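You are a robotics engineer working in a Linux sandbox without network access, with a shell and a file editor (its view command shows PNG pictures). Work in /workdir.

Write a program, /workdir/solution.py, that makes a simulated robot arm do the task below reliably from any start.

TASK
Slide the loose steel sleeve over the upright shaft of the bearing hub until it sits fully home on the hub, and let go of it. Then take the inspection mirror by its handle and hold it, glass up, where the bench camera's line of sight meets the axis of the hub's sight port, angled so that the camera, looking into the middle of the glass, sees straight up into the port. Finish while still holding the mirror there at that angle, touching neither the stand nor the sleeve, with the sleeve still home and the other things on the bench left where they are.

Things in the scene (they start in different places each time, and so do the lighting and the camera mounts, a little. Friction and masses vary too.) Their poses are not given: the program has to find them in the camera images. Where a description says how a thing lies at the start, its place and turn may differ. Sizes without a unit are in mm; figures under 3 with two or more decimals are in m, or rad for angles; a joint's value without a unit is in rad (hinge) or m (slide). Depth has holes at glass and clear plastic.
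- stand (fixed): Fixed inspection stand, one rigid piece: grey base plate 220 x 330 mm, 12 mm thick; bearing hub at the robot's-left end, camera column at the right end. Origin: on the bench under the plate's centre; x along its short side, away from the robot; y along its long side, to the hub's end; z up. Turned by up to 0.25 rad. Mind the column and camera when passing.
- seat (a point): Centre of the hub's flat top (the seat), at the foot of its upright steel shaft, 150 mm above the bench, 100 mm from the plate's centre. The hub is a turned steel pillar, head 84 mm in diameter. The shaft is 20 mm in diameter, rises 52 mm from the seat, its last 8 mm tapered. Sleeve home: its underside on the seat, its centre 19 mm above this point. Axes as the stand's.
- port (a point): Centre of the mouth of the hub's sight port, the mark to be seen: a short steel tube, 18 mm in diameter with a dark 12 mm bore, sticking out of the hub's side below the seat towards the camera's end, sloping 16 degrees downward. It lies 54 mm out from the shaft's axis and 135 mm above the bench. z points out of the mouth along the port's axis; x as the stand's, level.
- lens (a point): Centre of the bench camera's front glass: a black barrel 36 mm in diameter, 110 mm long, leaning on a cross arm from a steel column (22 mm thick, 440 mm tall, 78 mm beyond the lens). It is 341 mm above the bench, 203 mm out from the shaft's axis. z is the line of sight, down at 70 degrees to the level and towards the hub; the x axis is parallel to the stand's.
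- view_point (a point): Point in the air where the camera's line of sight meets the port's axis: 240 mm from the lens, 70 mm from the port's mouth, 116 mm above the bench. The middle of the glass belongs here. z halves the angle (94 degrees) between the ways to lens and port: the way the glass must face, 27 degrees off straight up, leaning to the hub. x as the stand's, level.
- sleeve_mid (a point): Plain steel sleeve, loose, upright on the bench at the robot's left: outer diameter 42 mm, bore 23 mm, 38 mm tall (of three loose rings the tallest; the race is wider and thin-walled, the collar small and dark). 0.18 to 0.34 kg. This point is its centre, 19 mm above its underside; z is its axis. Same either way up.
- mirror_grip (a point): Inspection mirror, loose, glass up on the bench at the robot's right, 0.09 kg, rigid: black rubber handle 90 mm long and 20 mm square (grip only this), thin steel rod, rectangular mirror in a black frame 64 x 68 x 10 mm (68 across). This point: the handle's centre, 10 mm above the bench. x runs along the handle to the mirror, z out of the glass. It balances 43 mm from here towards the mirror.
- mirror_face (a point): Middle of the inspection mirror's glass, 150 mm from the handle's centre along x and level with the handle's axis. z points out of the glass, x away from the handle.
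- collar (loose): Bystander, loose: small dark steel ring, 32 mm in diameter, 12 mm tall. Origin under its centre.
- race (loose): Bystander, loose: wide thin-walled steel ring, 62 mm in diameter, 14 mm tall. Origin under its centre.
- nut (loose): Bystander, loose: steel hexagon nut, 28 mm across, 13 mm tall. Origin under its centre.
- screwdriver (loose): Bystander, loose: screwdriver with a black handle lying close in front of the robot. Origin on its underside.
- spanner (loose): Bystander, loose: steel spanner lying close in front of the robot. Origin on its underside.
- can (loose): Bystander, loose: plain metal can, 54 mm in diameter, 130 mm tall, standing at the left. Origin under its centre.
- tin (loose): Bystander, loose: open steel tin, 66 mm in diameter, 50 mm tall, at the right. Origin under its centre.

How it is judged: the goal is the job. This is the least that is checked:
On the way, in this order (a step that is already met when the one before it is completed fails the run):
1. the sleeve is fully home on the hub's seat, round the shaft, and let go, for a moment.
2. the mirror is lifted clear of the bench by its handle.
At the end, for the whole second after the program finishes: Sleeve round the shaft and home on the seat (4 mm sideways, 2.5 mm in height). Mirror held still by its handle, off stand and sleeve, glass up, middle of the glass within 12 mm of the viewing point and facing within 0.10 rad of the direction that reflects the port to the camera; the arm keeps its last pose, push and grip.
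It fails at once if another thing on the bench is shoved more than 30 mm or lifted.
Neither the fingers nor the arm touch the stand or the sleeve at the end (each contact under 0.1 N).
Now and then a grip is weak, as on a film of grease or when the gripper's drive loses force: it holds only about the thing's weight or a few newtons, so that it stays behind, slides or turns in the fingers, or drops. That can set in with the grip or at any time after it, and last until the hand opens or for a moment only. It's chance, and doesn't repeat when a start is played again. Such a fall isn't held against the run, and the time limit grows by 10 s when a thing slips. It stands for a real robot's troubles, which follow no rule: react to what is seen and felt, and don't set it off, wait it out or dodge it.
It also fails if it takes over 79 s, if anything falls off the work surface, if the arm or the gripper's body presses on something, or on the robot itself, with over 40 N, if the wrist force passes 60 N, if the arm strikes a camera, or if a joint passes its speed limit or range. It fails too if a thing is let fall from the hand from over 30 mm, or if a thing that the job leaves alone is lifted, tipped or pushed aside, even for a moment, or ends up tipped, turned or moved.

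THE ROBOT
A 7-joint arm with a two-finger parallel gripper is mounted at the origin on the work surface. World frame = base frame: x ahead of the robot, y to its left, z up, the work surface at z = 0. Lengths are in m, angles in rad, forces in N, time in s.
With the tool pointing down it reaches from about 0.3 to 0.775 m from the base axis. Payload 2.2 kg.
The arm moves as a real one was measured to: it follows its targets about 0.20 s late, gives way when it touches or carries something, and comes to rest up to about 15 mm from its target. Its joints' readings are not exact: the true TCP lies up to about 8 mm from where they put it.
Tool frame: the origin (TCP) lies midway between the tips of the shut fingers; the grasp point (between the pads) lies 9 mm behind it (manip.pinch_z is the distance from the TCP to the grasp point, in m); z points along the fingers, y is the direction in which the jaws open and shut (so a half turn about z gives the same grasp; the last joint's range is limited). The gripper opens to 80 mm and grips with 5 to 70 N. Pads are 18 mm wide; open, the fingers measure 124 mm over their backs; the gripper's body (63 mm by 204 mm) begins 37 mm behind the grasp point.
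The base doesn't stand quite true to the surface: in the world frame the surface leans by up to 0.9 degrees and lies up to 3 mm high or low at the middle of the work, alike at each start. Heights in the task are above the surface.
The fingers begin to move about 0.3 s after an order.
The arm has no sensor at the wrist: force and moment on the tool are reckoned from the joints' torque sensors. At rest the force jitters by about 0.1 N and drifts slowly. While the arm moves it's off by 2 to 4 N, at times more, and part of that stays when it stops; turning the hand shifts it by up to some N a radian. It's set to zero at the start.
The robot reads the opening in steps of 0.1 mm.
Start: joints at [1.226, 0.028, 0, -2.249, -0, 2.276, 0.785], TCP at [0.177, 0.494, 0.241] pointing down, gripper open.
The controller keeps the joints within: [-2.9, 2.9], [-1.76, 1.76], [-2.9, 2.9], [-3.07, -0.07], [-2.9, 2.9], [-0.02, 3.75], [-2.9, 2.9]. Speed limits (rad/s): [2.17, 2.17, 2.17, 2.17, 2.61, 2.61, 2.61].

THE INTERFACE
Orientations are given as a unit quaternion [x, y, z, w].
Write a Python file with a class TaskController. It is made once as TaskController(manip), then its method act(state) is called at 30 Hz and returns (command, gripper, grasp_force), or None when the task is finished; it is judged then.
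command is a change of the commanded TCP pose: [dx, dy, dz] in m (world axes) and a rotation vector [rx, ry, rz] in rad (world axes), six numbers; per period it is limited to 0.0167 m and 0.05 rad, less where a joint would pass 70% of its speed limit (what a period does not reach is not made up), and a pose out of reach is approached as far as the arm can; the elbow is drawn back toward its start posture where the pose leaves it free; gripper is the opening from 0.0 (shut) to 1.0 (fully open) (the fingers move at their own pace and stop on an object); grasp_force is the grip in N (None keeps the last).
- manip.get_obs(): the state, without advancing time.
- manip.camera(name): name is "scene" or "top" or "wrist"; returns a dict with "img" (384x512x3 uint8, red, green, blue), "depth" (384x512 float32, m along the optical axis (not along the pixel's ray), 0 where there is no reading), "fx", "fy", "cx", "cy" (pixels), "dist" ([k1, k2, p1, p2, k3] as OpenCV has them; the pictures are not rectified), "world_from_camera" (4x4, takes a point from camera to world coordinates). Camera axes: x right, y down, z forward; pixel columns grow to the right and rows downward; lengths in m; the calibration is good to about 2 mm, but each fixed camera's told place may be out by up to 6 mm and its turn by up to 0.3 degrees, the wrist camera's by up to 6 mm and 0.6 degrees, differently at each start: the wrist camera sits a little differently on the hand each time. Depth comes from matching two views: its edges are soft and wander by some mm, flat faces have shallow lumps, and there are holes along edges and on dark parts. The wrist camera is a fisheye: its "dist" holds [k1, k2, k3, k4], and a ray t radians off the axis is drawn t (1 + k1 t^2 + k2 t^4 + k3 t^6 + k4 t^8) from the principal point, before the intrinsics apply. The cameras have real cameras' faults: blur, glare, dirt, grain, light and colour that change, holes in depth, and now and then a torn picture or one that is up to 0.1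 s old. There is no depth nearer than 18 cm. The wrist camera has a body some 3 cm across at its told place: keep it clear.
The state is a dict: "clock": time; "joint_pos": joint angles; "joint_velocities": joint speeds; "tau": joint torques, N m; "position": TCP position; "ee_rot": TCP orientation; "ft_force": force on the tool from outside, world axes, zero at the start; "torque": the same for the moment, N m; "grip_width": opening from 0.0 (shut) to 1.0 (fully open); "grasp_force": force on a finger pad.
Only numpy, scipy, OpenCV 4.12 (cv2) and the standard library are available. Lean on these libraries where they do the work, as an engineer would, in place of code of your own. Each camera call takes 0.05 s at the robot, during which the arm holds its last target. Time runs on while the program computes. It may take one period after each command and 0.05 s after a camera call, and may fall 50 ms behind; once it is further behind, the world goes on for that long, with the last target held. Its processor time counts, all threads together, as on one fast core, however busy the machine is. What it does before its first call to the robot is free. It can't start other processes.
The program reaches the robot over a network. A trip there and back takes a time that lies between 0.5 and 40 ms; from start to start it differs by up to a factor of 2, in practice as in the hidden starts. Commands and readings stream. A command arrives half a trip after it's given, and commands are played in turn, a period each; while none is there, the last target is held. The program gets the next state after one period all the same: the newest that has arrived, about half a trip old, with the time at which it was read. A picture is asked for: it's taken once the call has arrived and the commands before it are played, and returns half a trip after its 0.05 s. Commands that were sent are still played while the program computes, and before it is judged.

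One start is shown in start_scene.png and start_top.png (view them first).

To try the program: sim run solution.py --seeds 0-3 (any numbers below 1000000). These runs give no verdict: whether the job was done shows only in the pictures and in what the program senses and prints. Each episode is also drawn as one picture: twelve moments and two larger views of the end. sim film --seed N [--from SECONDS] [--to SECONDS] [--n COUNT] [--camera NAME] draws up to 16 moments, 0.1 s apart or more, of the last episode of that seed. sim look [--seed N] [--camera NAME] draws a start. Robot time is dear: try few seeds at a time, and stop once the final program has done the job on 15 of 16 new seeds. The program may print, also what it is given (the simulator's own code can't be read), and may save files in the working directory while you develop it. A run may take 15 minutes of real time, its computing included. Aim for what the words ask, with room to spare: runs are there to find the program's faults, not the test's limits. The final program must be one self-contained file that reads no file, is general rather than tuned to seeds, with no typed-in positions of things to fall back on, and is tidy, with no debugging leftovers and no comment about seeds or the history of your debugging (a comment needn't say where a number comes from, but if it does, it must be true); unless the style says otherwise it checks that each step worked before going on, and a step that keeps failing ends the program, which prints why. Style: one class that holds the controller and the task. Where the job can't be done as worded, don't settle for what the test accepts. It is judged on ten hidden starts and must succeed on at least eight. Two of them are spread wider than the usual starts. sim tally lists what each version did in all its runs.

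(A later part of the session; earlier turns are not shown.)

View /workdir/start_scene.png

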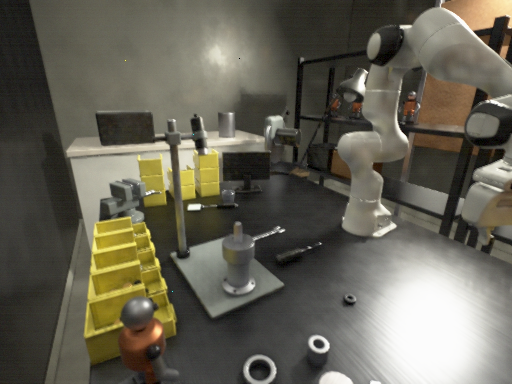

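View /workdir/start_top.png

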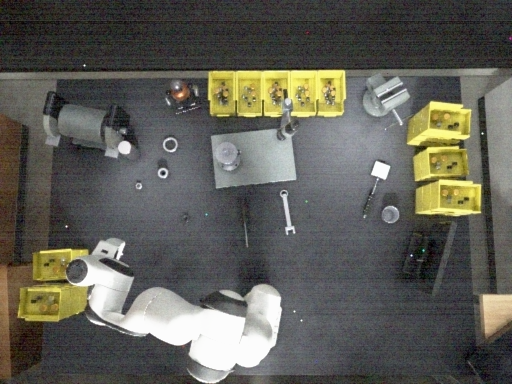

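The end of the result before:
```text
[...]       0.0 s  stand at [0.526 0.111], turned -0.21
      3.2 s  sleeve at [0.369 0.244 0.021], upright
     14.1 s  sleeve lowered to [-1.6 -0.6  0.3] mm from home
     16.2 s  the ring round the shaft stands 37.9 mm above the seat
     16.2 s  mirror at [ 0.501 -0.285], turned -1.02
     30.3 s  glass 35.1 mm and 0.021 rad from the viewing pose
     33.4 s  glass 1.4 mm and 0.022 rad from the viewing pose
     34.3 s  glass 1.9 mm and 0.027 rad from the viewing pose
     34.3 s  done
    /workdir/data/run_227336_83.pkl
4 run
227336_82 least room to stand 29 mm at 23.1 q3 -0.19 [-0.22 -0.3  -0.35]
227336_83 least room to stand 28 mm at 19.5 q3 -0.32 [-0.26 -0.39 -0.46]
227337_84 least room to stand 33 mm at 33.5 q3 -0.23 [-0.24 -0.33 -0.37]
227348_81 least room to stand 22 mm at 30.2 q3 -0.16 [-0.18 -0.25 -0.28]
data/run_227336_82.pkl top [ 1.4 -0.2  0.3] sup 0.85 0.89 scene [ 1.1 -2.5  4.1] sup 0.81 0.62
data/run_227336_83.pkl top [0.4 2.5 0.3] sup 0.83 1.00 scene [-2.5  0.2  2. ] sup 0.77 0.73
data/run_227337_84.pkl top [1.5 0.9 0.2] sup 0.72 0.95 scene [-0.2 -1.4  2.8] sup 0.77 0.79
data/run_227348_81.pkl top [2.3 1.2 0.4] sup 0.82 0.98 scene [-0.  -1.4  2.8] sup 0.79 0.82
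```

```bash
cd /workdir; sim run solution.py --seeds 1000-1007 | grep -vE "wrist camera|stand at|mirror at|printed"
```

```text
seed 1000: ran (32.55 s, 1.17 s of it while the program computed)
  peaks (forces smoothed over 0.04 s; joint_speed as a share of its limit): {'wrist_N': 6.09, 'joint_speed': 0.45}
      3.7 s  sleeve at [0.504 0.271 0.021], upright
     13.5 s  sleeve lowered to [-1.3  0.2  0.5] mm from home
     15.6 s  the ring round the shaft stands 38.1 mm above the seat
     27.1 s  glass 35.1 mm and 0.022 rad from the viewing pose
     30.1 s  glass 1.3 mm and 0.015 rad from the viewing pose
     31.1 s  glass 1.6 mm and 0.021 rad from the viewing pose
     31.1 s  done
seed 1001: ran (32.66 s, 1.23 s of it while the program computed)
  peaks (forces smoothed over 0.04 s; joint_speed as a share of its limit): {'wrist_N': 10.23, 'joint_speed': 0.49}
      3.6 s  sleeve at [0.481 0.278 0.022], upright
     14.0 s  sleeve lowered to [0.7 0.5 0.6] mm from home
     16.2 s  the ring round the shaft stands 37.9 mm above the seat
     28.6 s  glass 33.8 mm and 0.018 rad from the viewing pose
     30.2 s  glass 2.1 mm and 0.004 rad from the viewing pose
     31.2 s  glass 2.2 mm and 0.006 rad from the viewing pose
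     31.2 s  done
seed 1002: ran (31.49 s, 1.31 s of it while the program computed)
  peaks (forces smoothed over 0.04 s; joint_speed as a share of its limit): {'wrist_N': 10.26, 'joint_speed': 0.39}
      3.8 s  sleeve at [0.517 0.274 0.022], upright
     12.9 s  sleeve lowered to [ 0.1  0.7 -1.7] mm from home
     15.0 s  the ring round the shaft stands 38.0 mm above the seat
     27.5 s  glass 31.9 mm and 0.020 rad from the viewing pose
     29.1 s  glass 1.2 mm and 0.006 rad from the viewing pose
     30.0 s  glass 2.2 mm and 0.013 rad from the viewing pose
     30.0 s  done
seed 1003: ran (35.36 s, 1.22 s of it while the program computed)
  peaks (forces smoothed over 0.04 s; joint_speed as a share of its limit): {'wrist_N': 6.65, 'joint_speed': 0.4}
      3.1 s  sleeve at [0.409 0.411 0.023], upright
     14.6 s  sleeve lowered to [-1.2 -0.4 -0.8] mm from home
     16.8 s  the ring round the shaft stands 37.9 mm above the seat
     29.8 s  glass 32.4 mm and 0.024 rad from the viewing pose
     32.9 s  glass 1.7 mm and 0.015 rad from the viewing pose
     33.9 s  glass 1.6 mm and 0.015 rad from the viewing pose
     33.9 s  done
seed 1004: ran (33.85 s, 1.29 s of it while the program computed)
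  peaks (forces smoothed over 0.04 s; joint_speed as a share of its limit): {'wrist_N': 9.29, 'joint_speed': 0.43}
      4.0 s  sleeve at [0.547 0.421 0.025], upright
     15.3 s  sleeve lowered to [0.7 0.5 0.3] mm from home
     17.4 s  the ring round the shaft stands 37.5 mm above the seat
     29.8 s  glass 33.5 mm and 0.020 rad from the viewing pose
     31.4 s  glass 1.3 mm and 0.004 rad from the viewing pose
     32.4 s  glass 2.1 mm and 0.005 rad from the viewing pose
     32.4 s  done
seed 1005: ran (33.42 s, 1.22 s of it while the program computed)
  peaks (forces smoothed over 0.04 s; joint_speed as a share of its limit): {'wrist_N': 8.08, 'joint_speed': 0.48}
      4.1 s  sleeve at [0.569 0.356 0.023], upright
     13.9 s  sleeve lowered to [-0.8  0.7 -0.5] mm from home
     16.0 s  the ring round the shaft stands 38.1 mm above the seat
     28.0 s  glass 37.6 mm and 0.021 rad from the viewing pose
     31.0 s  glass 2.1 mm and 0.018 rad from the viewing pose
     32.0 s  glass 2.5 mm and 0.025 rad from the viewing pose
     32.0 s  done
seed 1006: ran (47.48 s, 1.26 s of it while the program computed)
  peaks (forces smoothed over 0.04 s; joint_speed as a share of its limit): {'wrist_N': 10.96, 'joint_speed': 0.45}
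      4.3 s  sleeve at [0.498 0.383 0.024], upright
     15.0 s  sleeve lowered to [0.6 0.4 1.2] mm from home
     17.1 s  the ring round the shaft stands 37.5 mm above the seat
     30.7 s  failed to aim the mirror: the mirror has moved in the fingers
     42.0 s  glass 36.5 mm and 0.018 rad from the viewing pose
     45.1 s  glass 2.4 mm and 0.017 rad from the viewing pose
     46.0 s  glass 2.4 mm and 0.022 rad from the viewing pose
     46.0 s  done
seed 1007: ran (34.83 s, 1.3 s of it while the program computed)
  peaks (forces smoothed over 0.04 s; joint_speed as a share of its limit): {'wrist_N': 9.44, 'joint_speed': 0.39}
      3.3 s  sleeve at [0.477 0.445 0.024], upright
     13.3 s  sleeve lowered to [-0.   0.7  0.2] mm from home
     15.4 s  the ring round the shaft stands 37.8 mm above the seat
     29.3 s  glass 36.4 mm and 0.018 rad from the viewing pose
     32.4 s  glass 1.7 mm and 0.015 rad from the viewing pose
     33.4 s  glass 1.5 mm and 0.018 rad from the viewing pose
     33.4 s  done
seed 1000 drawn, picture: /workdir/pics/film_61_1000.png
seed 1001 drawn, picture: /workdir/pics/film_61_1001.png
seed 1002 drawn, picture: /workdir/pics/film_61_1002.png
seed 1003 drawn, picture: /workdir/pics/film_61_1003.png
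seed 1004 drawn, picture: /workdir/pics/film_61_1004.png
seed 1005 drawn, picture: /workdir/pics/film_61_1005.png
seed 1006 drawn, picture: /workdir/pics/film_61_1006.png
seed 1007 drawn, picture: /workdir/pics/film_61_1007.png
8 run
```

```bash
cd /workdir; ls -t pics | head -12; md5sum solution.py; wc -l solution.py
```

View /workdir/pics/film_61_1006.png

```text
film_61_1007.png
film_61_1006.png
film_61_1005.png
film_61_1004.png
film_61_1003.png
film_61_1002.png
film_61_1001.png
film_61_1000.png
b.png
film_53_19.png
film_53_18.png
film_53_17.png
702ebce1446c76a046c46a3f4456b0d2  solution.py
1140 solution.py
```

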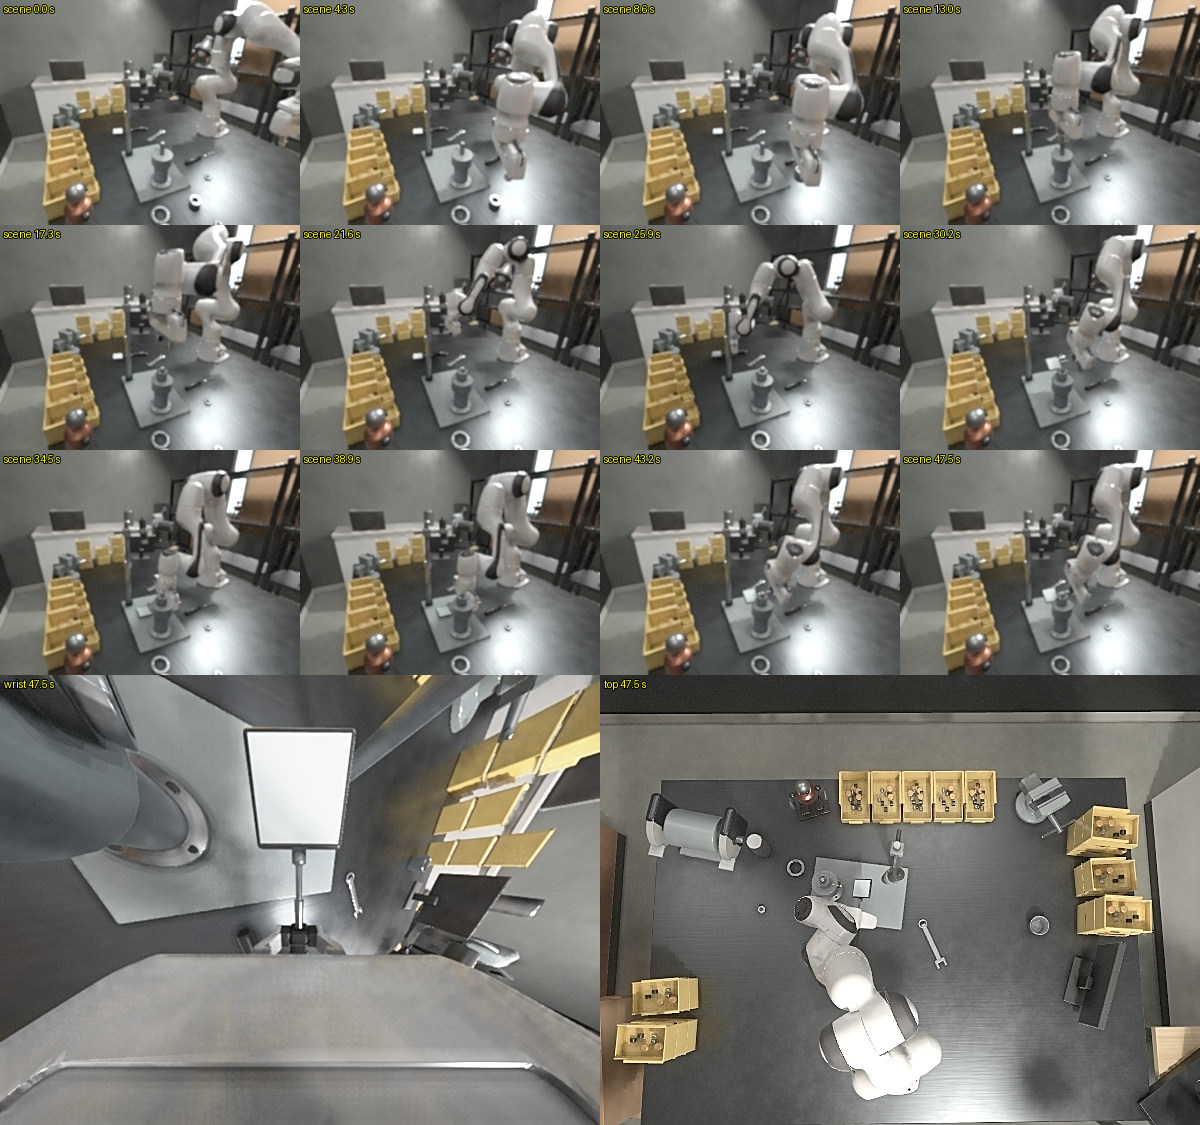

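```bash
cd /workdir; sim film --seed 1006 --from 27 --to 35 --n 16 --camera wrist
```

```bash
cd /workdir; sim run solution.py --seeds 1008-1015 | grep -vE "wrist camera|stand at|mirror at|printed"
```

```text
picture: /workdir/pics/part_2_1006.png
```

```text
seed 1008: ran (34.78 s, 1.31 s of it while the program computed)
  peaks (forces smoothed over 0.04 s; joint_speed as a share of its limit): {'wrist_N': 5.05, 'joint_speed': 0.39}
      4.0 s  sleeve at [0.535 0.447 0.025], upright
     15.0 s  sleeve lowered to [0.5 0.7 0.3] mm from home
     17.2 s  the ring round the shaft stands 37.9 mm above the seat
     30.5 s  glass 34.5 mm and 0.032 rad from the viewing pose
     32.3 s  glass 1.5 mm and 0.002 rad from the viewing pose
     33.3 s  glass 2.4 mm and 0.007 rad from the viewing pose
     33.3 s  done
seed 1009: ran (37.12 s, 1.69 s of it while the program computed)
  peaks (forces smoothed over 0.04 s; joint_speed as a share of its limit): {'wrist_N': 10.3, 'joint_speed': 0.5}
      4.5 s  sleeve at [0.645 0.232 0.022], upright
     15.4 s  sleeve lowered to [ 0.2  1.  -0.4] mm from home
     17.5 s  the ring round the shaft stands 37.9 mm above the seat
     31.6 s  glass 38.2 mm and 0.015 rad from the viewing pose
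     34.7 s  glass 2.5 mm and 0.013 rad from the viewing pose
     35.6 s  glass 2.7 mm and 0.016 rad from the viewing pose
     35.6 s  done
seed 1010: ran (33.8 s, 1.18 s of it while the program computed)
  peaks (forces smoothed over 0.04 s; joint_speed as a share of its limit): {'wrist_N': 11.12, 'joint_speed': 0.41}
      4.3 s  sleeve at [0.603 0.377 0.024], upright
     15.2 s  sleeve lowered to [-1.4  0.9 -0.7] mm from home
     17.3 s  the ring round the shaft stands 37.9 mm above the seat
     29.8 s  glass 33.1 mm and 0.023 rad from the viewing pose
     31.4 s  glass 2.3 mm and 0.006 rad from the viewing pose
     32.3 s  glass 2.8 mm and 0.015 rad from the viewing pose
     32.3 s  done
seed 1011: ran (34.04 s, 1.57 s of it while the program computed)
  peaks (forces smoothed over 0.04 s; joint_speed as a share of its limit): {'wrist_N': 8.01, 'joint_speed': 0.41}
      3.4 s  sleeve at [0.428 0.294 0.022], upright
     13.2 s  sleeve lowered to [-0.7  0.1  1.1] mm from home
     15.3 s  the ring round the shaft stands 37.9 mm above the seat
     28.5 s  glass 38.0 mm and 0.017 rad from the viewing pose
     31.6 s  glass 2.2 mm and 0.017 rad from the viewing pose
     32.6 s  glass 2.1 mm and 0.022 rad from the viewing pose
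     32.6 s  done
seed 1012: ran (32.01 s, 1.12 s of it while the program computed)
  peaks (forces smoothed over 0.04 s; joint_speed as a share of its limit): {'wrist_N': 9.37, 'joint_speed': 0.49}
      3.0 s  sleeve at [0.389 0.414 0.022], upright
     13.7 s  sleeve lowered to [-0.4  0.2 -0.4] mm from home
     15.8 s  the ring round the shaft stands 38.0 mm above the seat
     27.6 s  glass 32.7 mm and 0.014 rad from the viewing pose
     29.6 s  glass 1.4 mm and 0.005 rad from the viewing pose
     30.5 s  glass 1.3 mm and 0.004 rad from the viewing pose
     30.5 s  done
seed 1013: ran (33.69 s, 1.81 s of it while the program computed)
  peaks (forces smoothed over 0.04 s; joint_speed as a share of its limit): {'wrist_N': 6.77, 'joint_speed': 0.53}
      3.9 s  sleeve at [0.532 0.239 0.023], upright
     13.4 s  sleeve lowered to [-0.3 -0.   1. ] mm from home
     15.5 s  the ring round the shaft stands 38.0 mm above the seat
     29.7 s  glass 34.0 mm and 0.026 rad from the viewing pose
     31.3 s  glass 1.7 mm and 0.005 rad from the viewing pose
     32.2 s  glass 1.4 mm and 0.009 rad from the viewing pose
     32.2 s  done
seed 1014: ran (34.25 s, 1.23 s of it while the program computed)
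  peaks (forces smoothed over 0.04 s; joint_speed as a share of its limit): {'wrist_N': 11.62, 'joint_speed': 0.39}
      3.4 s  sleeve at [0.49  0.415 0.024], upright
     14.3 s  sleeve lowered to [-0.2  0.4  0. ] mm from home
     16.4 s  the ring round the shaft stands 37.7 mm above the seat
     30.3 s  glass 31.6 mm and 0.028 rad from the viewing pose
     31.8 s  glass 1.6 mm and 0.004 rad from the viewing pose
     32.8 s  glass 2.4 mm and 0.005 rad from the viewing pose
     32.8 s  done
seed 1015: ran (35.31 s, 1.23 s of it while the program computed)
  peaks (forces smoothed over 0.04 s; joint_speed as a share of its limit): {'wrist_N': 7.45, 'joint_speed': 0.43}
      3.7 s  sleeve at [0.489 0.241 0.022], upright
     14.9 s  sleeve lowered to [-0.9 -0.3  1. ] mm from home
     17.0 s  the ring round the shaft stands 37.9 mm above the seat
     29.8 s  glass 36.9 mm and 0.017 rad from the viewing pose
     32.9 s  glass 3.3 mm and 0.018 rad from the viewing pose
     33.8 s  glass 3.2 mm and 0.022 rad from the viewing pose
     33.8 s  done
seed 1008 drawn, picture: /workdir/pics/film_69_1008.png
seed 1009 drawn, picture: /workdir/pics/film_69_1009.png
seed 1010 drawn, picture: /workdir/pics/film_69_1010.png
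seed 1011 drawn, picture: /workdir/pics/film_69_1011.png
seed 1012 drawn, picture: /workdir/pics/film_69_1012.png
seed 1013 drawn, picture: /workdir/pics/film_69_1013.png
seed 1014 drawn, picture: /workdir/pics/film_69_1014.png
seed 1015 drawn, picture: /workdir/pics/film_69_1015.png
8 run
```

```bash
cd /workdir; python3 - <<'E'
import cv2, numpy as np
for name, pre, seeds in (("endA","61",range(1000,1008)),("endB","69",range(1008,1016))):
    t=[]
    for s in seeds:
        im=cv2.imread(f"pics/film_{pre}_{s}.png")
        e=cv2.resize(im[675:],None,fx=.75,fy=.75,interpolation=cv2.INTER_AREA)
        cv2.putText(e,str(s),(10,320),0,1,(0,0,255),2); t.append(e)
    cv2.imwrite(f"pics/{name}.png",np.vstack([np.hstack(t[i:i+2]) for i in range(0,8,2)]))
E
sim tally | tail -25
```

View /workdir/pics/part_2_1006.png

View /workdir/pics/endA.png

View /workdir/pics/endB.png

```text
versions 1-1: 20 runs
version 2, dev/explore.py: 1 runs, on seeds 1; peak wrist force 13 N, highest fall 0 mm, largest shift of a thing to be left alone 0 mm
version 3, dev/dbg.py: 2 runs, on seeds 0-1; peak wrist force 6 N, highest fall 0 mm, largest shift of a thing to be left alone 0 mm
version 4, dev/dbg.py: 6 runs, on seeds 2-7; peak wrist force 17 N, highest fall 0 mm, largest shift of a thing to be left alone 16 mm
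version 5, dev/dbg.py: 8 runs, on seeds 8-15; peak wrist force 13 N, highest fall 0 mm, largest shift of a thing to be left alone 0 mm
version 6, dev/dbg.py: 3 runs, on seeds 20-22; peak wrist force 9 N, highest fall 187 mm, largest shift of a thing to be left alone 1 mm
version 7, dev/dbg.py: 1 runs, on seeds 23; peak wrist force 9 N, highest fall 0 mm, largest shift of a thing to be left alone 0 mm
version 8, dev/dbg.py: 2 runs, on seeds 24-25; peak wrist force 20 N, highest fall 7 mm, largest shift of a thing to be left alone 0 mm
version 9, dev/dbg.py: 1 runs, on seeds 26; peak wrist force 8 N, highest fall 71 mm, largest shift of a thing to be left alone 3 mm
version 10, dev/dbg.py: 2 runs, on seeds 27-28; peak wrist force 10 N, highest fall 87 mm, largest shift of a thing to be left alone 122 mm
version 11, dev/dbg.py: 3 runs, on seeds 24-26; peak wrist force 14 N, highest fall 6 mm, largest shift of a thing to be left alone 5 mm
version 12, dev/dbg.py: 4 runs, on seeds 16-19; peak wrist force 14 N, highest fall 0 mm, largest shift of a thing to be left alone 0 mm
version 13, solution.py as it stands: 16 runs, on seeds 1000-1015; peak wrist force 12 N, highest fall 0 mm, largest shift of a thing to be left alone 0 mm
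```

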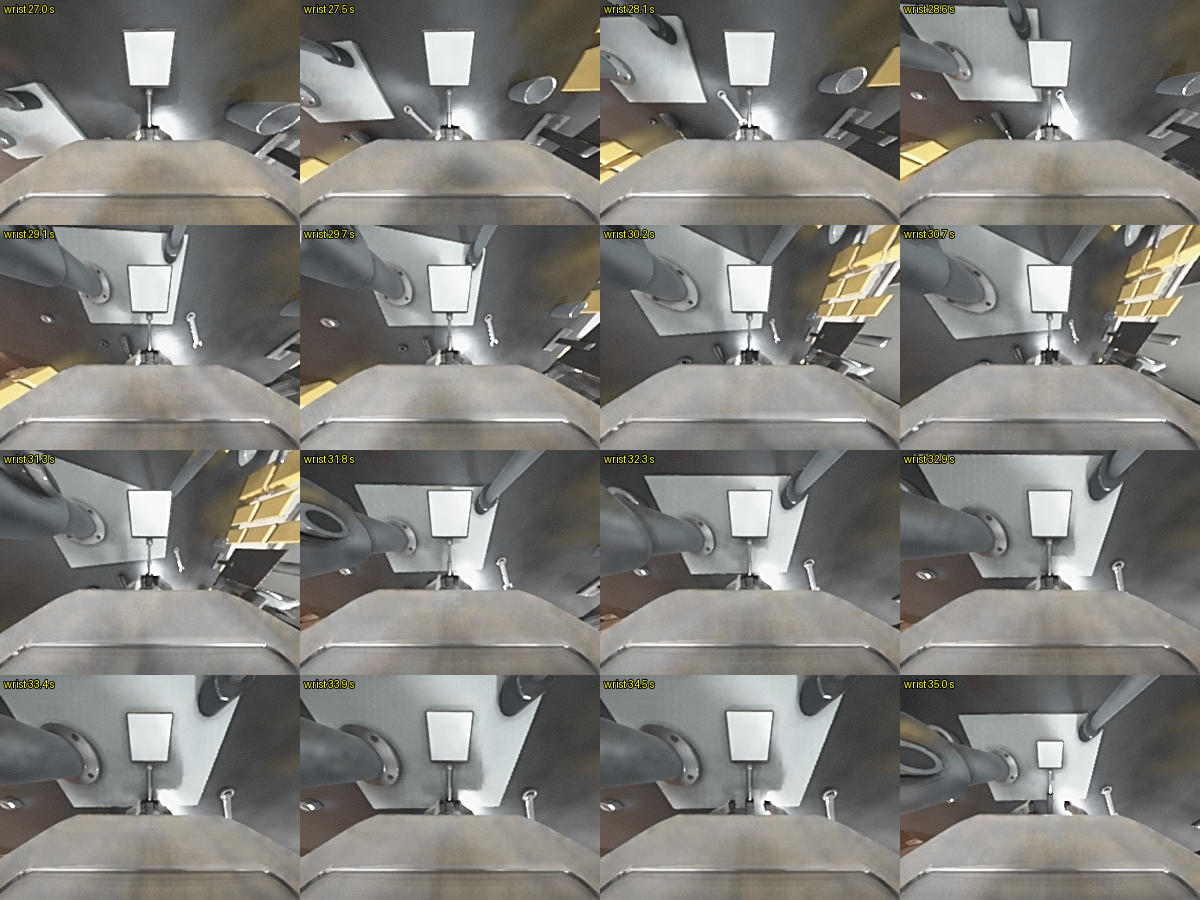

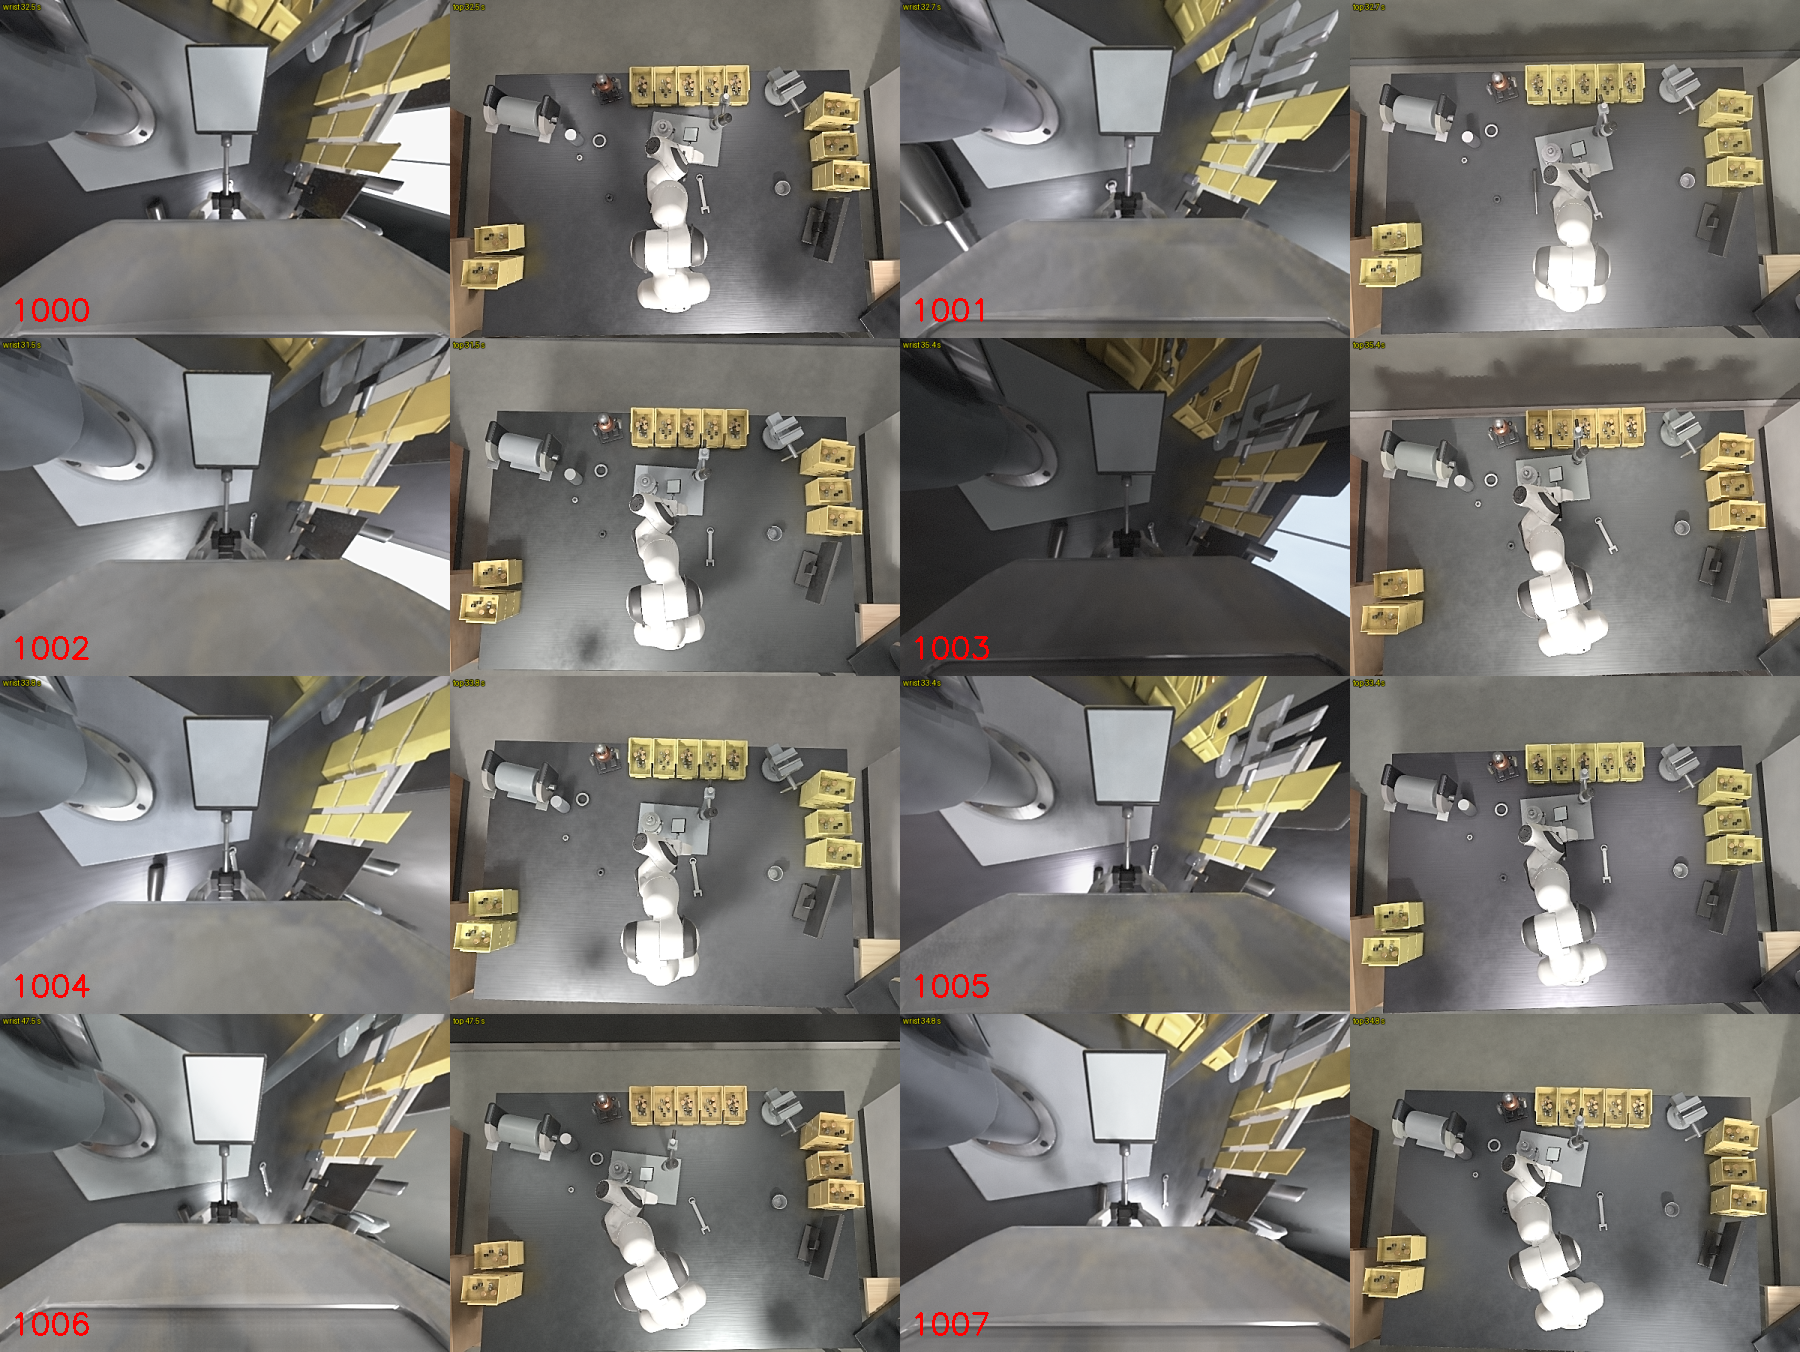

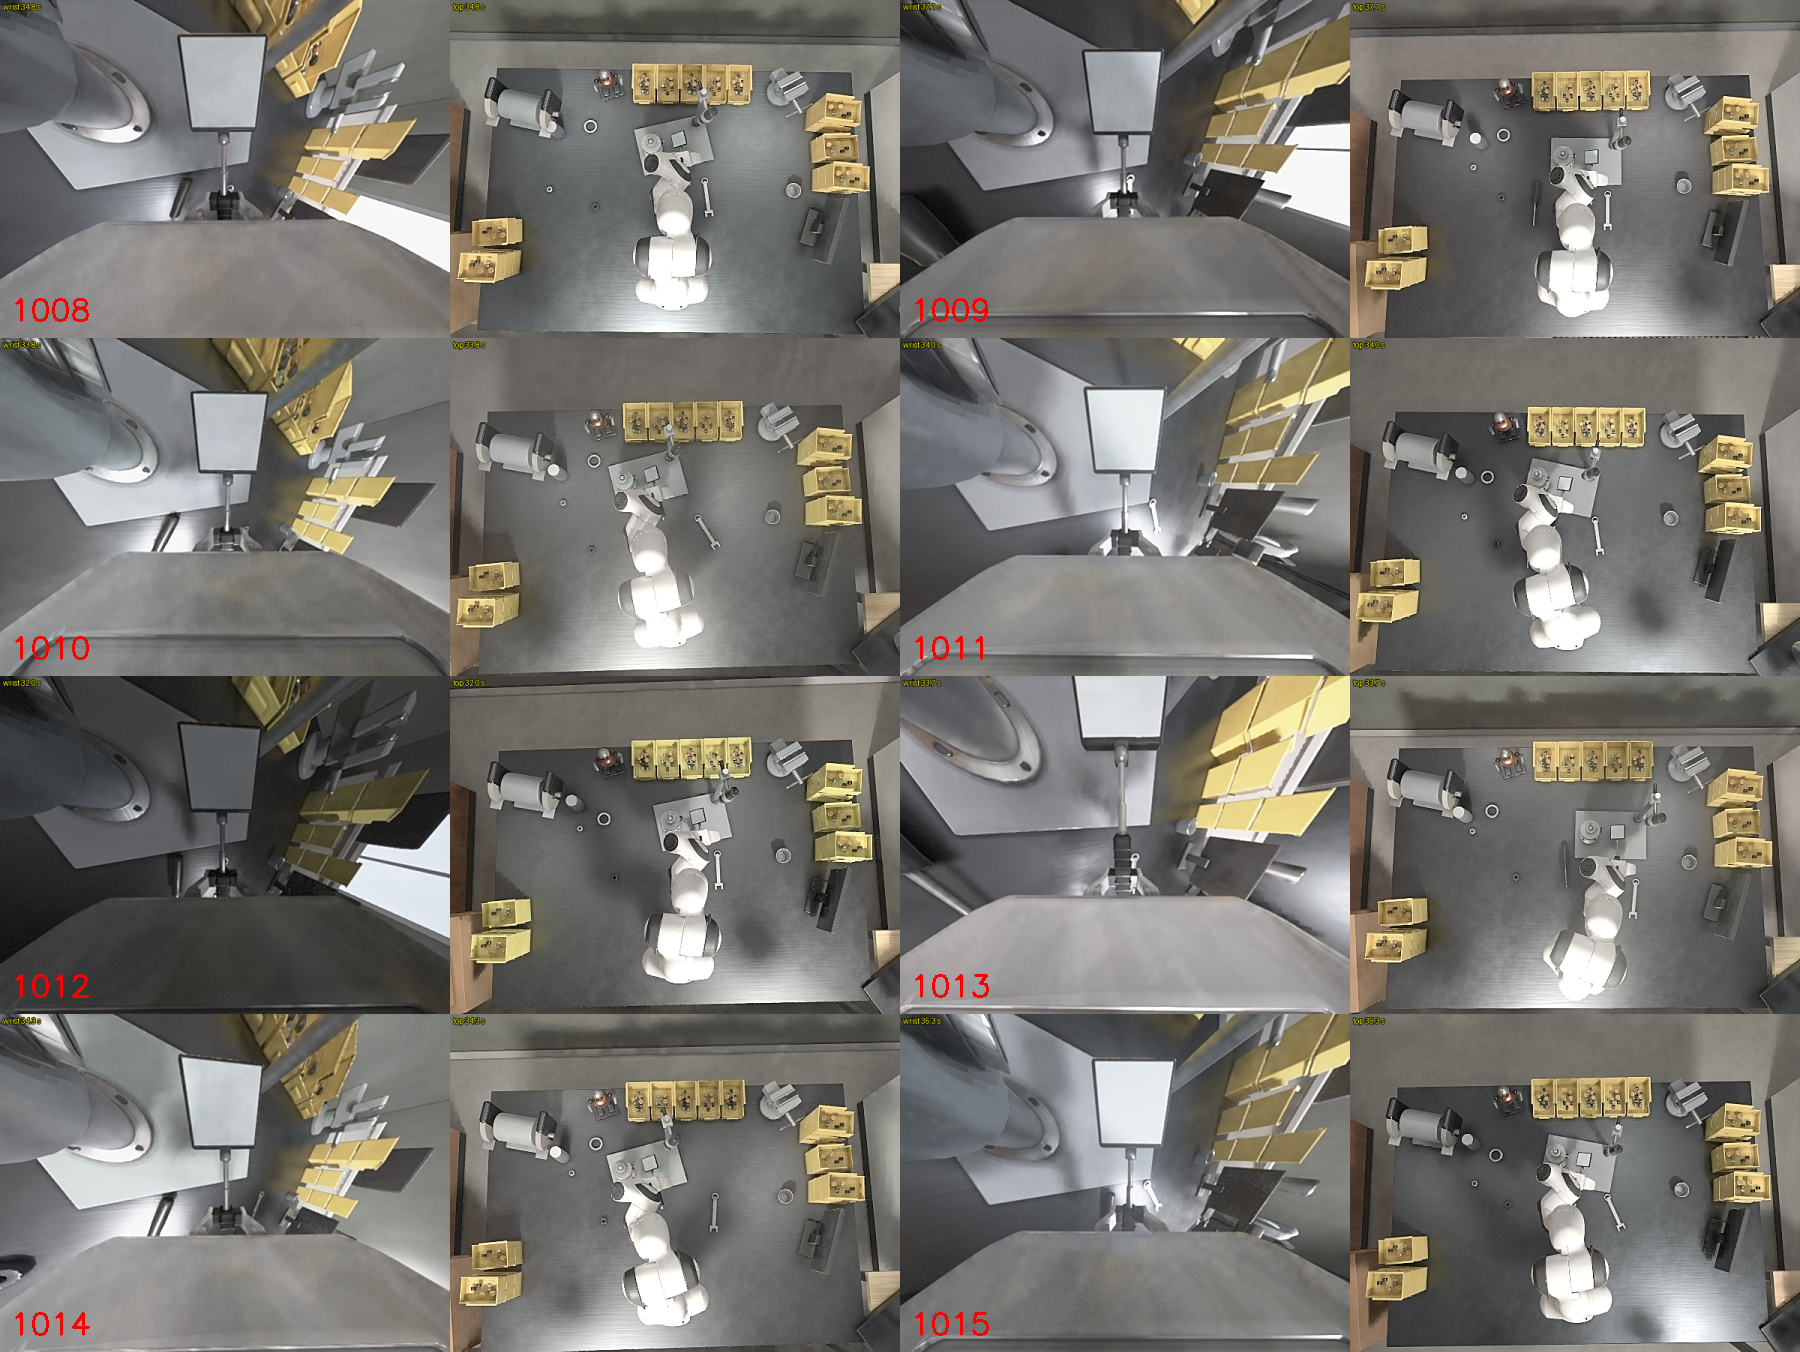

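```bash
cd /workdir; grep -nE "pitch|lean|PITCH|LEAN" solution.py | head -40; ls -lt pics | grep -E "_(2|2[0-8])\.png" | head -30; ls -lt dev data | head -70; for f in dev/inj*; do echo "== $f"; cat $f; done
```

View /workdir/pics/film_69_1013.png

```text
380:        """Take a lying sleeve with the hand leaning one way and set it down leaning the other."""
384:        for yaw, leans in product((axis, axis + np.pi), ((-0.8, 0.6), (0.6, -0.8), (-0.9, 0.3),
386:            take, leave = (pose(centre, (0, 0, yaw)) @ pose(rotvec=(0, lean, 0)) @ self.DOWN @ reach
387:                           for lean in leans)
389:            options.append((min(room, 0.012) + 0.01 * abs(leans[0] - leans[1]), take, leave))
460:            slipped = [expected @ pose((0, 0, z), (0, pitch, 0))
461:                       for z, pitch in product((-0.014, -0.007, 0, 0.007), (-0.25, 0, 0.25))]
-rw-r--r-- 1 agent agent 1857350 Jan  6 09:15 film_49_26.png
-rw-r--r-- 1 agent agent 1848595 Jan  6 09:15 film_49_25.png
-rw-r--r-- 1 agent agent 1632117 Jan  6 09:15 film_49_24.png
-rw-r--r-- 1 agent agent 1553652 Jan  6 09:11 part_1_24.png
-rw-r--r-- 1 agent agent 1852337 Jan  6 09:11 film_46_28.png
-rw-r--r-- 1 agent agent 1856324 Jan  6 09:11 film_46_27.png
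-rw-r--r-- 1 agent agent 1834089 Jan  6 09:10 film_44_26.png
-rw-r--r-- 1 agent agent 1822647 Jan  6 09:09 film_43_25.png
-rw-r--r-- 1 agent agent 1656953 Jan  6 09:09 film_43_24.png
-rw-r--r-- 1 agent agent  896773 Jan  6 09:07 part_0_20.png
-rw-r--r-- 1 agent agent 1837497 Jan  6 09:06 film_41_23.png
-rw-r--r-- 1 agent agent 1822031 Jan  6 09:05 film_40_22.png
-rw-r--r-- 1 agent agent 1868553 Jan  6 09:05 film_40_21.png
-rw-r--r-- 1 agent agent 1643153 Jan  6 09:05 film_40_20.png
-rw-r--r-- 1 agent agent 1875258 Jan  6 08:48 film_29_2.png
-rw-r--r-- 1 agent agent  357408 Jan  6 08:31 look_2.png
data:
total 296540
-rw-r--r-- 1 agent agent 43603143 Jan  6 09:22 run_227348_81.pkl
-rw-r--r-- 1 agent agent 40492974 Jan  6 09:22 run_227337_84.pkl
-rw-r--r-- 1 agent agent 40525213 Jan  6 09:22 run_227336_82.pkl
-rw-r--r-- 1 agent agent 40528259 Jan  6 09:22 run_227336_83.pkl
drwxr-xr-x 2 agent agent     4096 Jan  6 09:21 old
-rw-r--r-- 1 agent agent  5507432 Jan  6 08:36 snap19.pkl
-rw-r--r-- 1 agent agent  5507432 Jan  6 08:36 snap18.pkl
-rw-r--r-- 1 agent agent  5507432 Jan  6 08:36 snap17.pkl
-rw-r--r-- 1 agent agent  5507432 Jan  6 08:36 snap16.pkl
-rw-r--r-- 1 agent agent  5507432 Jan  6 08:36 snap15.pkl
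-rw-r--r-- 1 agent agent  5507432 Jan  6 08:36 snap14.pkl
-rw-r--r-- 1 agent agent  5507432 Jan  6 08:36 snap13.pkl
-rw-r--r-- 1 agent agent  5507432 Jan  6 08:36 snap12.pkl
-rw-r--r-- 1 agent agent  5507432 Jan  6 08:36 snap11.pkl
-rw-r--r-- 1 agent agent  5507432 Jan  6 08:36 snap10.pkl
-rw-r--r-- 1 agent agent  5507432 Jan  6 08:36 snap9.pkl
-rw-r--r-- 1 agent agent  5507432 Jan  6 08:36 snap8.pkl
-rw-r--r-- 1 agent agent  5507432 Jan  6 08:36 snap7.pkl
-rw-r--r-- 1 agent agent  5507432 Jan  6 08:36 snap6.pkl
-rw-r--r-- 1 agent agent  5507432 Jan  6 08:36 snap4.pkl
-rw-r--r-- 1 agent agent  5507432 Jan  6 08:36 snap5.pkl
-rw-r--r-- 1 agent agent 28315467 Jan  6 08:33 explore.pkl
-rw-r--r-- 1 agent agent  5507432 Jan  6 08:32 snap3.pkl
-rw-r--r-- 1 agent agent  5507432 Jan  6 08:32 snap2.pkl
-rw-r--r-- 1 agent agent  5507432 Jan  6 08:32 snap1.pkl
-rw-r--r-- 1 agent agent  5507432 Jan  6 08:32 snap0.pkl

dev:
total 184
-rw-r--r-- 1 agent agent 63508 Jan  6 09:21 dbg.py
-rw-r--r-- 1 agent agent  3020 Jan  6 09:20 t8.py
-rw-r--r-- 1 agent agent   991 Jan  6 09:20 clear.py
-rw-r--r-- 1 agent agent  3012 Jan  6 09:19 t9.py
-rw-r--r-- 1 agent agent   367 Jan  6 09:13 inj_l.py
-rw-r--r-- 1 agent agent   993 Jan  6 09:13 endchk.py
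-rw-r--r-- 1 agent agent   975 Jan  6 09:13 show.py
-rw-r--r-- 1 agent agent  1177 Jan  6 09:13 wrap.py
-rw-r--r-- 1 agent agent   515 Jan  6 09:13 t7.py
-rw-r--r-- 1 agent agent  1659 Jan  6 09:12 t6.py
-rw-r--r-- 1 agent agent   745 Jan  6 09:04 inj_e.py
-rw-r--r-- 1 agent agent   745 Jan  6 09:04 inj_d.py
-rw-r--r-- 1 agent agent   721 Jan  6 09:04 inj_c.py
-rw-r--r-- 1 agent agent   724 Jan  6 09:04 inj_a.py
-rw-r--r-- 1 agent agent   661 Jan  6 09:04 inj_base.py
-rw-r--r-- 1 agent agent   550 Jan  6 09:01 t5.py
-rw-r--r-- 1 agent agent  2405 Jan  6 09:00 t4.py
-rw-r--r-- 1 agent agent  1723 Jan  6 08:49 t3.py
-rw-r--r-- 1 agent agent   292 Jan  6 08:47 ed.py
-rw-r--r-- 1 agent agent    88 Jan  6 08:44 go.sh
-rw-r--r-- 1 agent agent  1755 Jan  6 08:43 t2.py
-rw-r--r-- 1 agent agent   900 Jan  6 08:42 t1.py
-rw-r--r-- 1 agent agent  1360 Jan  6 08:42 off.py
-rw-r--r-- 1 agent agent  1911 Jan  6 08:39 v6.py
-rw-r--r-- 1 agent agent  2334 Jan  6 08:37 v5.py
-rw-r--r-- 1 agent agent  1544 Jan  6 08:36 v4.py
-rw-r--r-- 1 agent agent   718 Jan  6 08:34 v3.py
-rw-r--r-- 1 agent agent  2796 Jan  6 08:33 explore.py
-rw-r--r-- 1 agent agent   833 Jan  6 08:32 v2.py
-rw-r--r-- 1 agent agent   960 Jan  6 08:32 v1.py
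-rw-r--r-- 1 agent agent   660 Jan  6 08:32 snap.py
== dev/inj_a.py

_Log = TaskController
class TaskController(_Log):
    fired=None
    def act(s, st):
        if MODE=='weak' and s.fired and s.held_width and s.pick_pose is s.fp: st=dict(st,grasp_force=10.)
        r=super().act(st)
        if r is None: return r
        if s.fired is None and s.held_width and TRIG(s): s.fired=st['clock']; s.fp=s.pick_pose; print('inject',st['clock'],st['position'].round(3))
        if MODE=='drop' and s.fired and st['clock']<s.fired+.25:
            s.put_back_range=0; return r[0],1.0,r[2]
        return r
def _far(s): return np.linalg.norm(s.tool[:2,3]-s.pick_pose[:2,3])
def _sy(s): return apply(np.linalg.inv(s.stand),s.tool[:3,3])
MODE='drop'
TRIG=lambda s: s.held_width>.03 and s.tool[2,3]>.2
== dev/inj_base.py

_Log = TaskController
class TaskController(_Log):
    fired=None
    def act(s, st):
        if MODE=='weak' and s.fired and s.held_width and s.pick_pose is s.fp: st=dict(st,grasp_force=10.)
        r=super().act(st)
        if r is None: return r
        if s.fired is None and s.held_width and TRIG(s): s.fired=st['clock']; s.fp=s.pick_pose; print('inject',st['clock'],st['position'].round(3))
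        if MODE=='drop' and s.fired and st['clock']<s.fired+.25:
            s.put_back_range=0; return r[0],1.0,r[2]
        return r
def _far(s): return np.linalg.norm(s.tool[:2,3]-s.pick_pose[:2,3])
def _sy(s): return apply(np.linalg.inv(s.stand),s.tool[:3,3])
== dev/inj_c.py

_Log = TaskController
class TaskController(_Log):
    fired=None
    def act(s, st):
        if MODE=='weak' and s.fired and s.held_width and s.pick_pose is s.fp: st=dict(st,grasp_force=10.)
        r=super().act(st)
        if r is None: return r
        if s.fired is None and s.held_width and TRIG(s): s.fired=st['clock']; s.fp=s.pick_pose; print('inject',st['clock'],st['position'].round(3))
        if MODE=='drop' and s.fired and st['clock']<s.fired+.25:
            s.put_back_range=0; return r[0],1.0,r[2]
        return r
def _far(s): return np.linalg.norm(s.tool[:2,3]-s.pick_pose[:2,3])
def _sy(s): return apply(np.linalg.inv(s.stand),s.tool[:3,3])
MODE='drop'
TRIG=lambda s: s.held_width<.03 and _far(s)>.08
== dev/inj_d.py

_Log = TaskController
class TaskController(_Log):
    fired=None
    def act(s, st):
        if MODE=='weak' and s.fired and s.held_width and s.pick_pose is s.fp: st=dict(st,grasp_force=10.)
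        r=super().act(st)
        if r is None: return r
        if s.fired is None and s.held_width and TRIG(s): s.fired=st['clock']; s.fp=s.pick_pose; print('inject',st['clock'],st['position'].round(3))
        if MODE=='drop' and s.fired and st['clock']<s.fired+.25:
            s.put_back_range=0; return r[0],1.0,r[2]
        return r
def _far(s): return np.linalg.norm(s.tool[:2,3]-s.pick_pose[:2,3])
def _sy(s): return apply(np.linalg.inv(s.stand),s.tool[:3,3])
MODE='drop'
TRIG=lambda s: s.held_width<.03 and _sy(s)[1]>-.05 and s.tool[2,2]>-.92
== dev/inj_e.py

_Log = TaskController
class TaskController(_Log):
    fired=None
    def act(s, st):
        if MODE=='weak' and s.fired and s.held_width and s.pick_pose is s.fp: st=dict(st,grasp_force=10.)
        r=super().act(st)
        if r is None: return r
        if s.fired is None and s.held_width and TRIG(s): s.fired=st['clock']; s.fp=s.pick_pose; print('inject',st['clock'],st['position'].round(3))
        if MODE=='drop' and s.fired and st['clock']<s.fired+.25:
            s.put_back_range=0; return r[0],1.0,r[2]
        return r
def _far(s): return np.linalg.norm(s.tool[:2,3]-s.pick_pose[:2,3])
def _sy(s): return apply(np.linalg.inv(s.stand),s.tool[:3,3])
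MODE='weak'
TRIG=lambda s: s.held_width<.03 and _sy(s)[1]>-.05 and s.tool[2,2]>-.92
== dev/inj_l.py

_Log = TaskController
class TaskController(_Log):
    done=False
    def _pick_sleeve(s,sleeve):
        if s.done: return (yield from super()._pick_sleeve(sleeve))
        s.done=True; a=sleeve[0,3]*1000
        yield from s._stand_sleeve_up(pose(sleeve[:3,3]+(0,0,.002),np.pi/2*np.array([np.cos(a),np.sin(a),0])))
        raise RuntimeError('laid it on its side')
```

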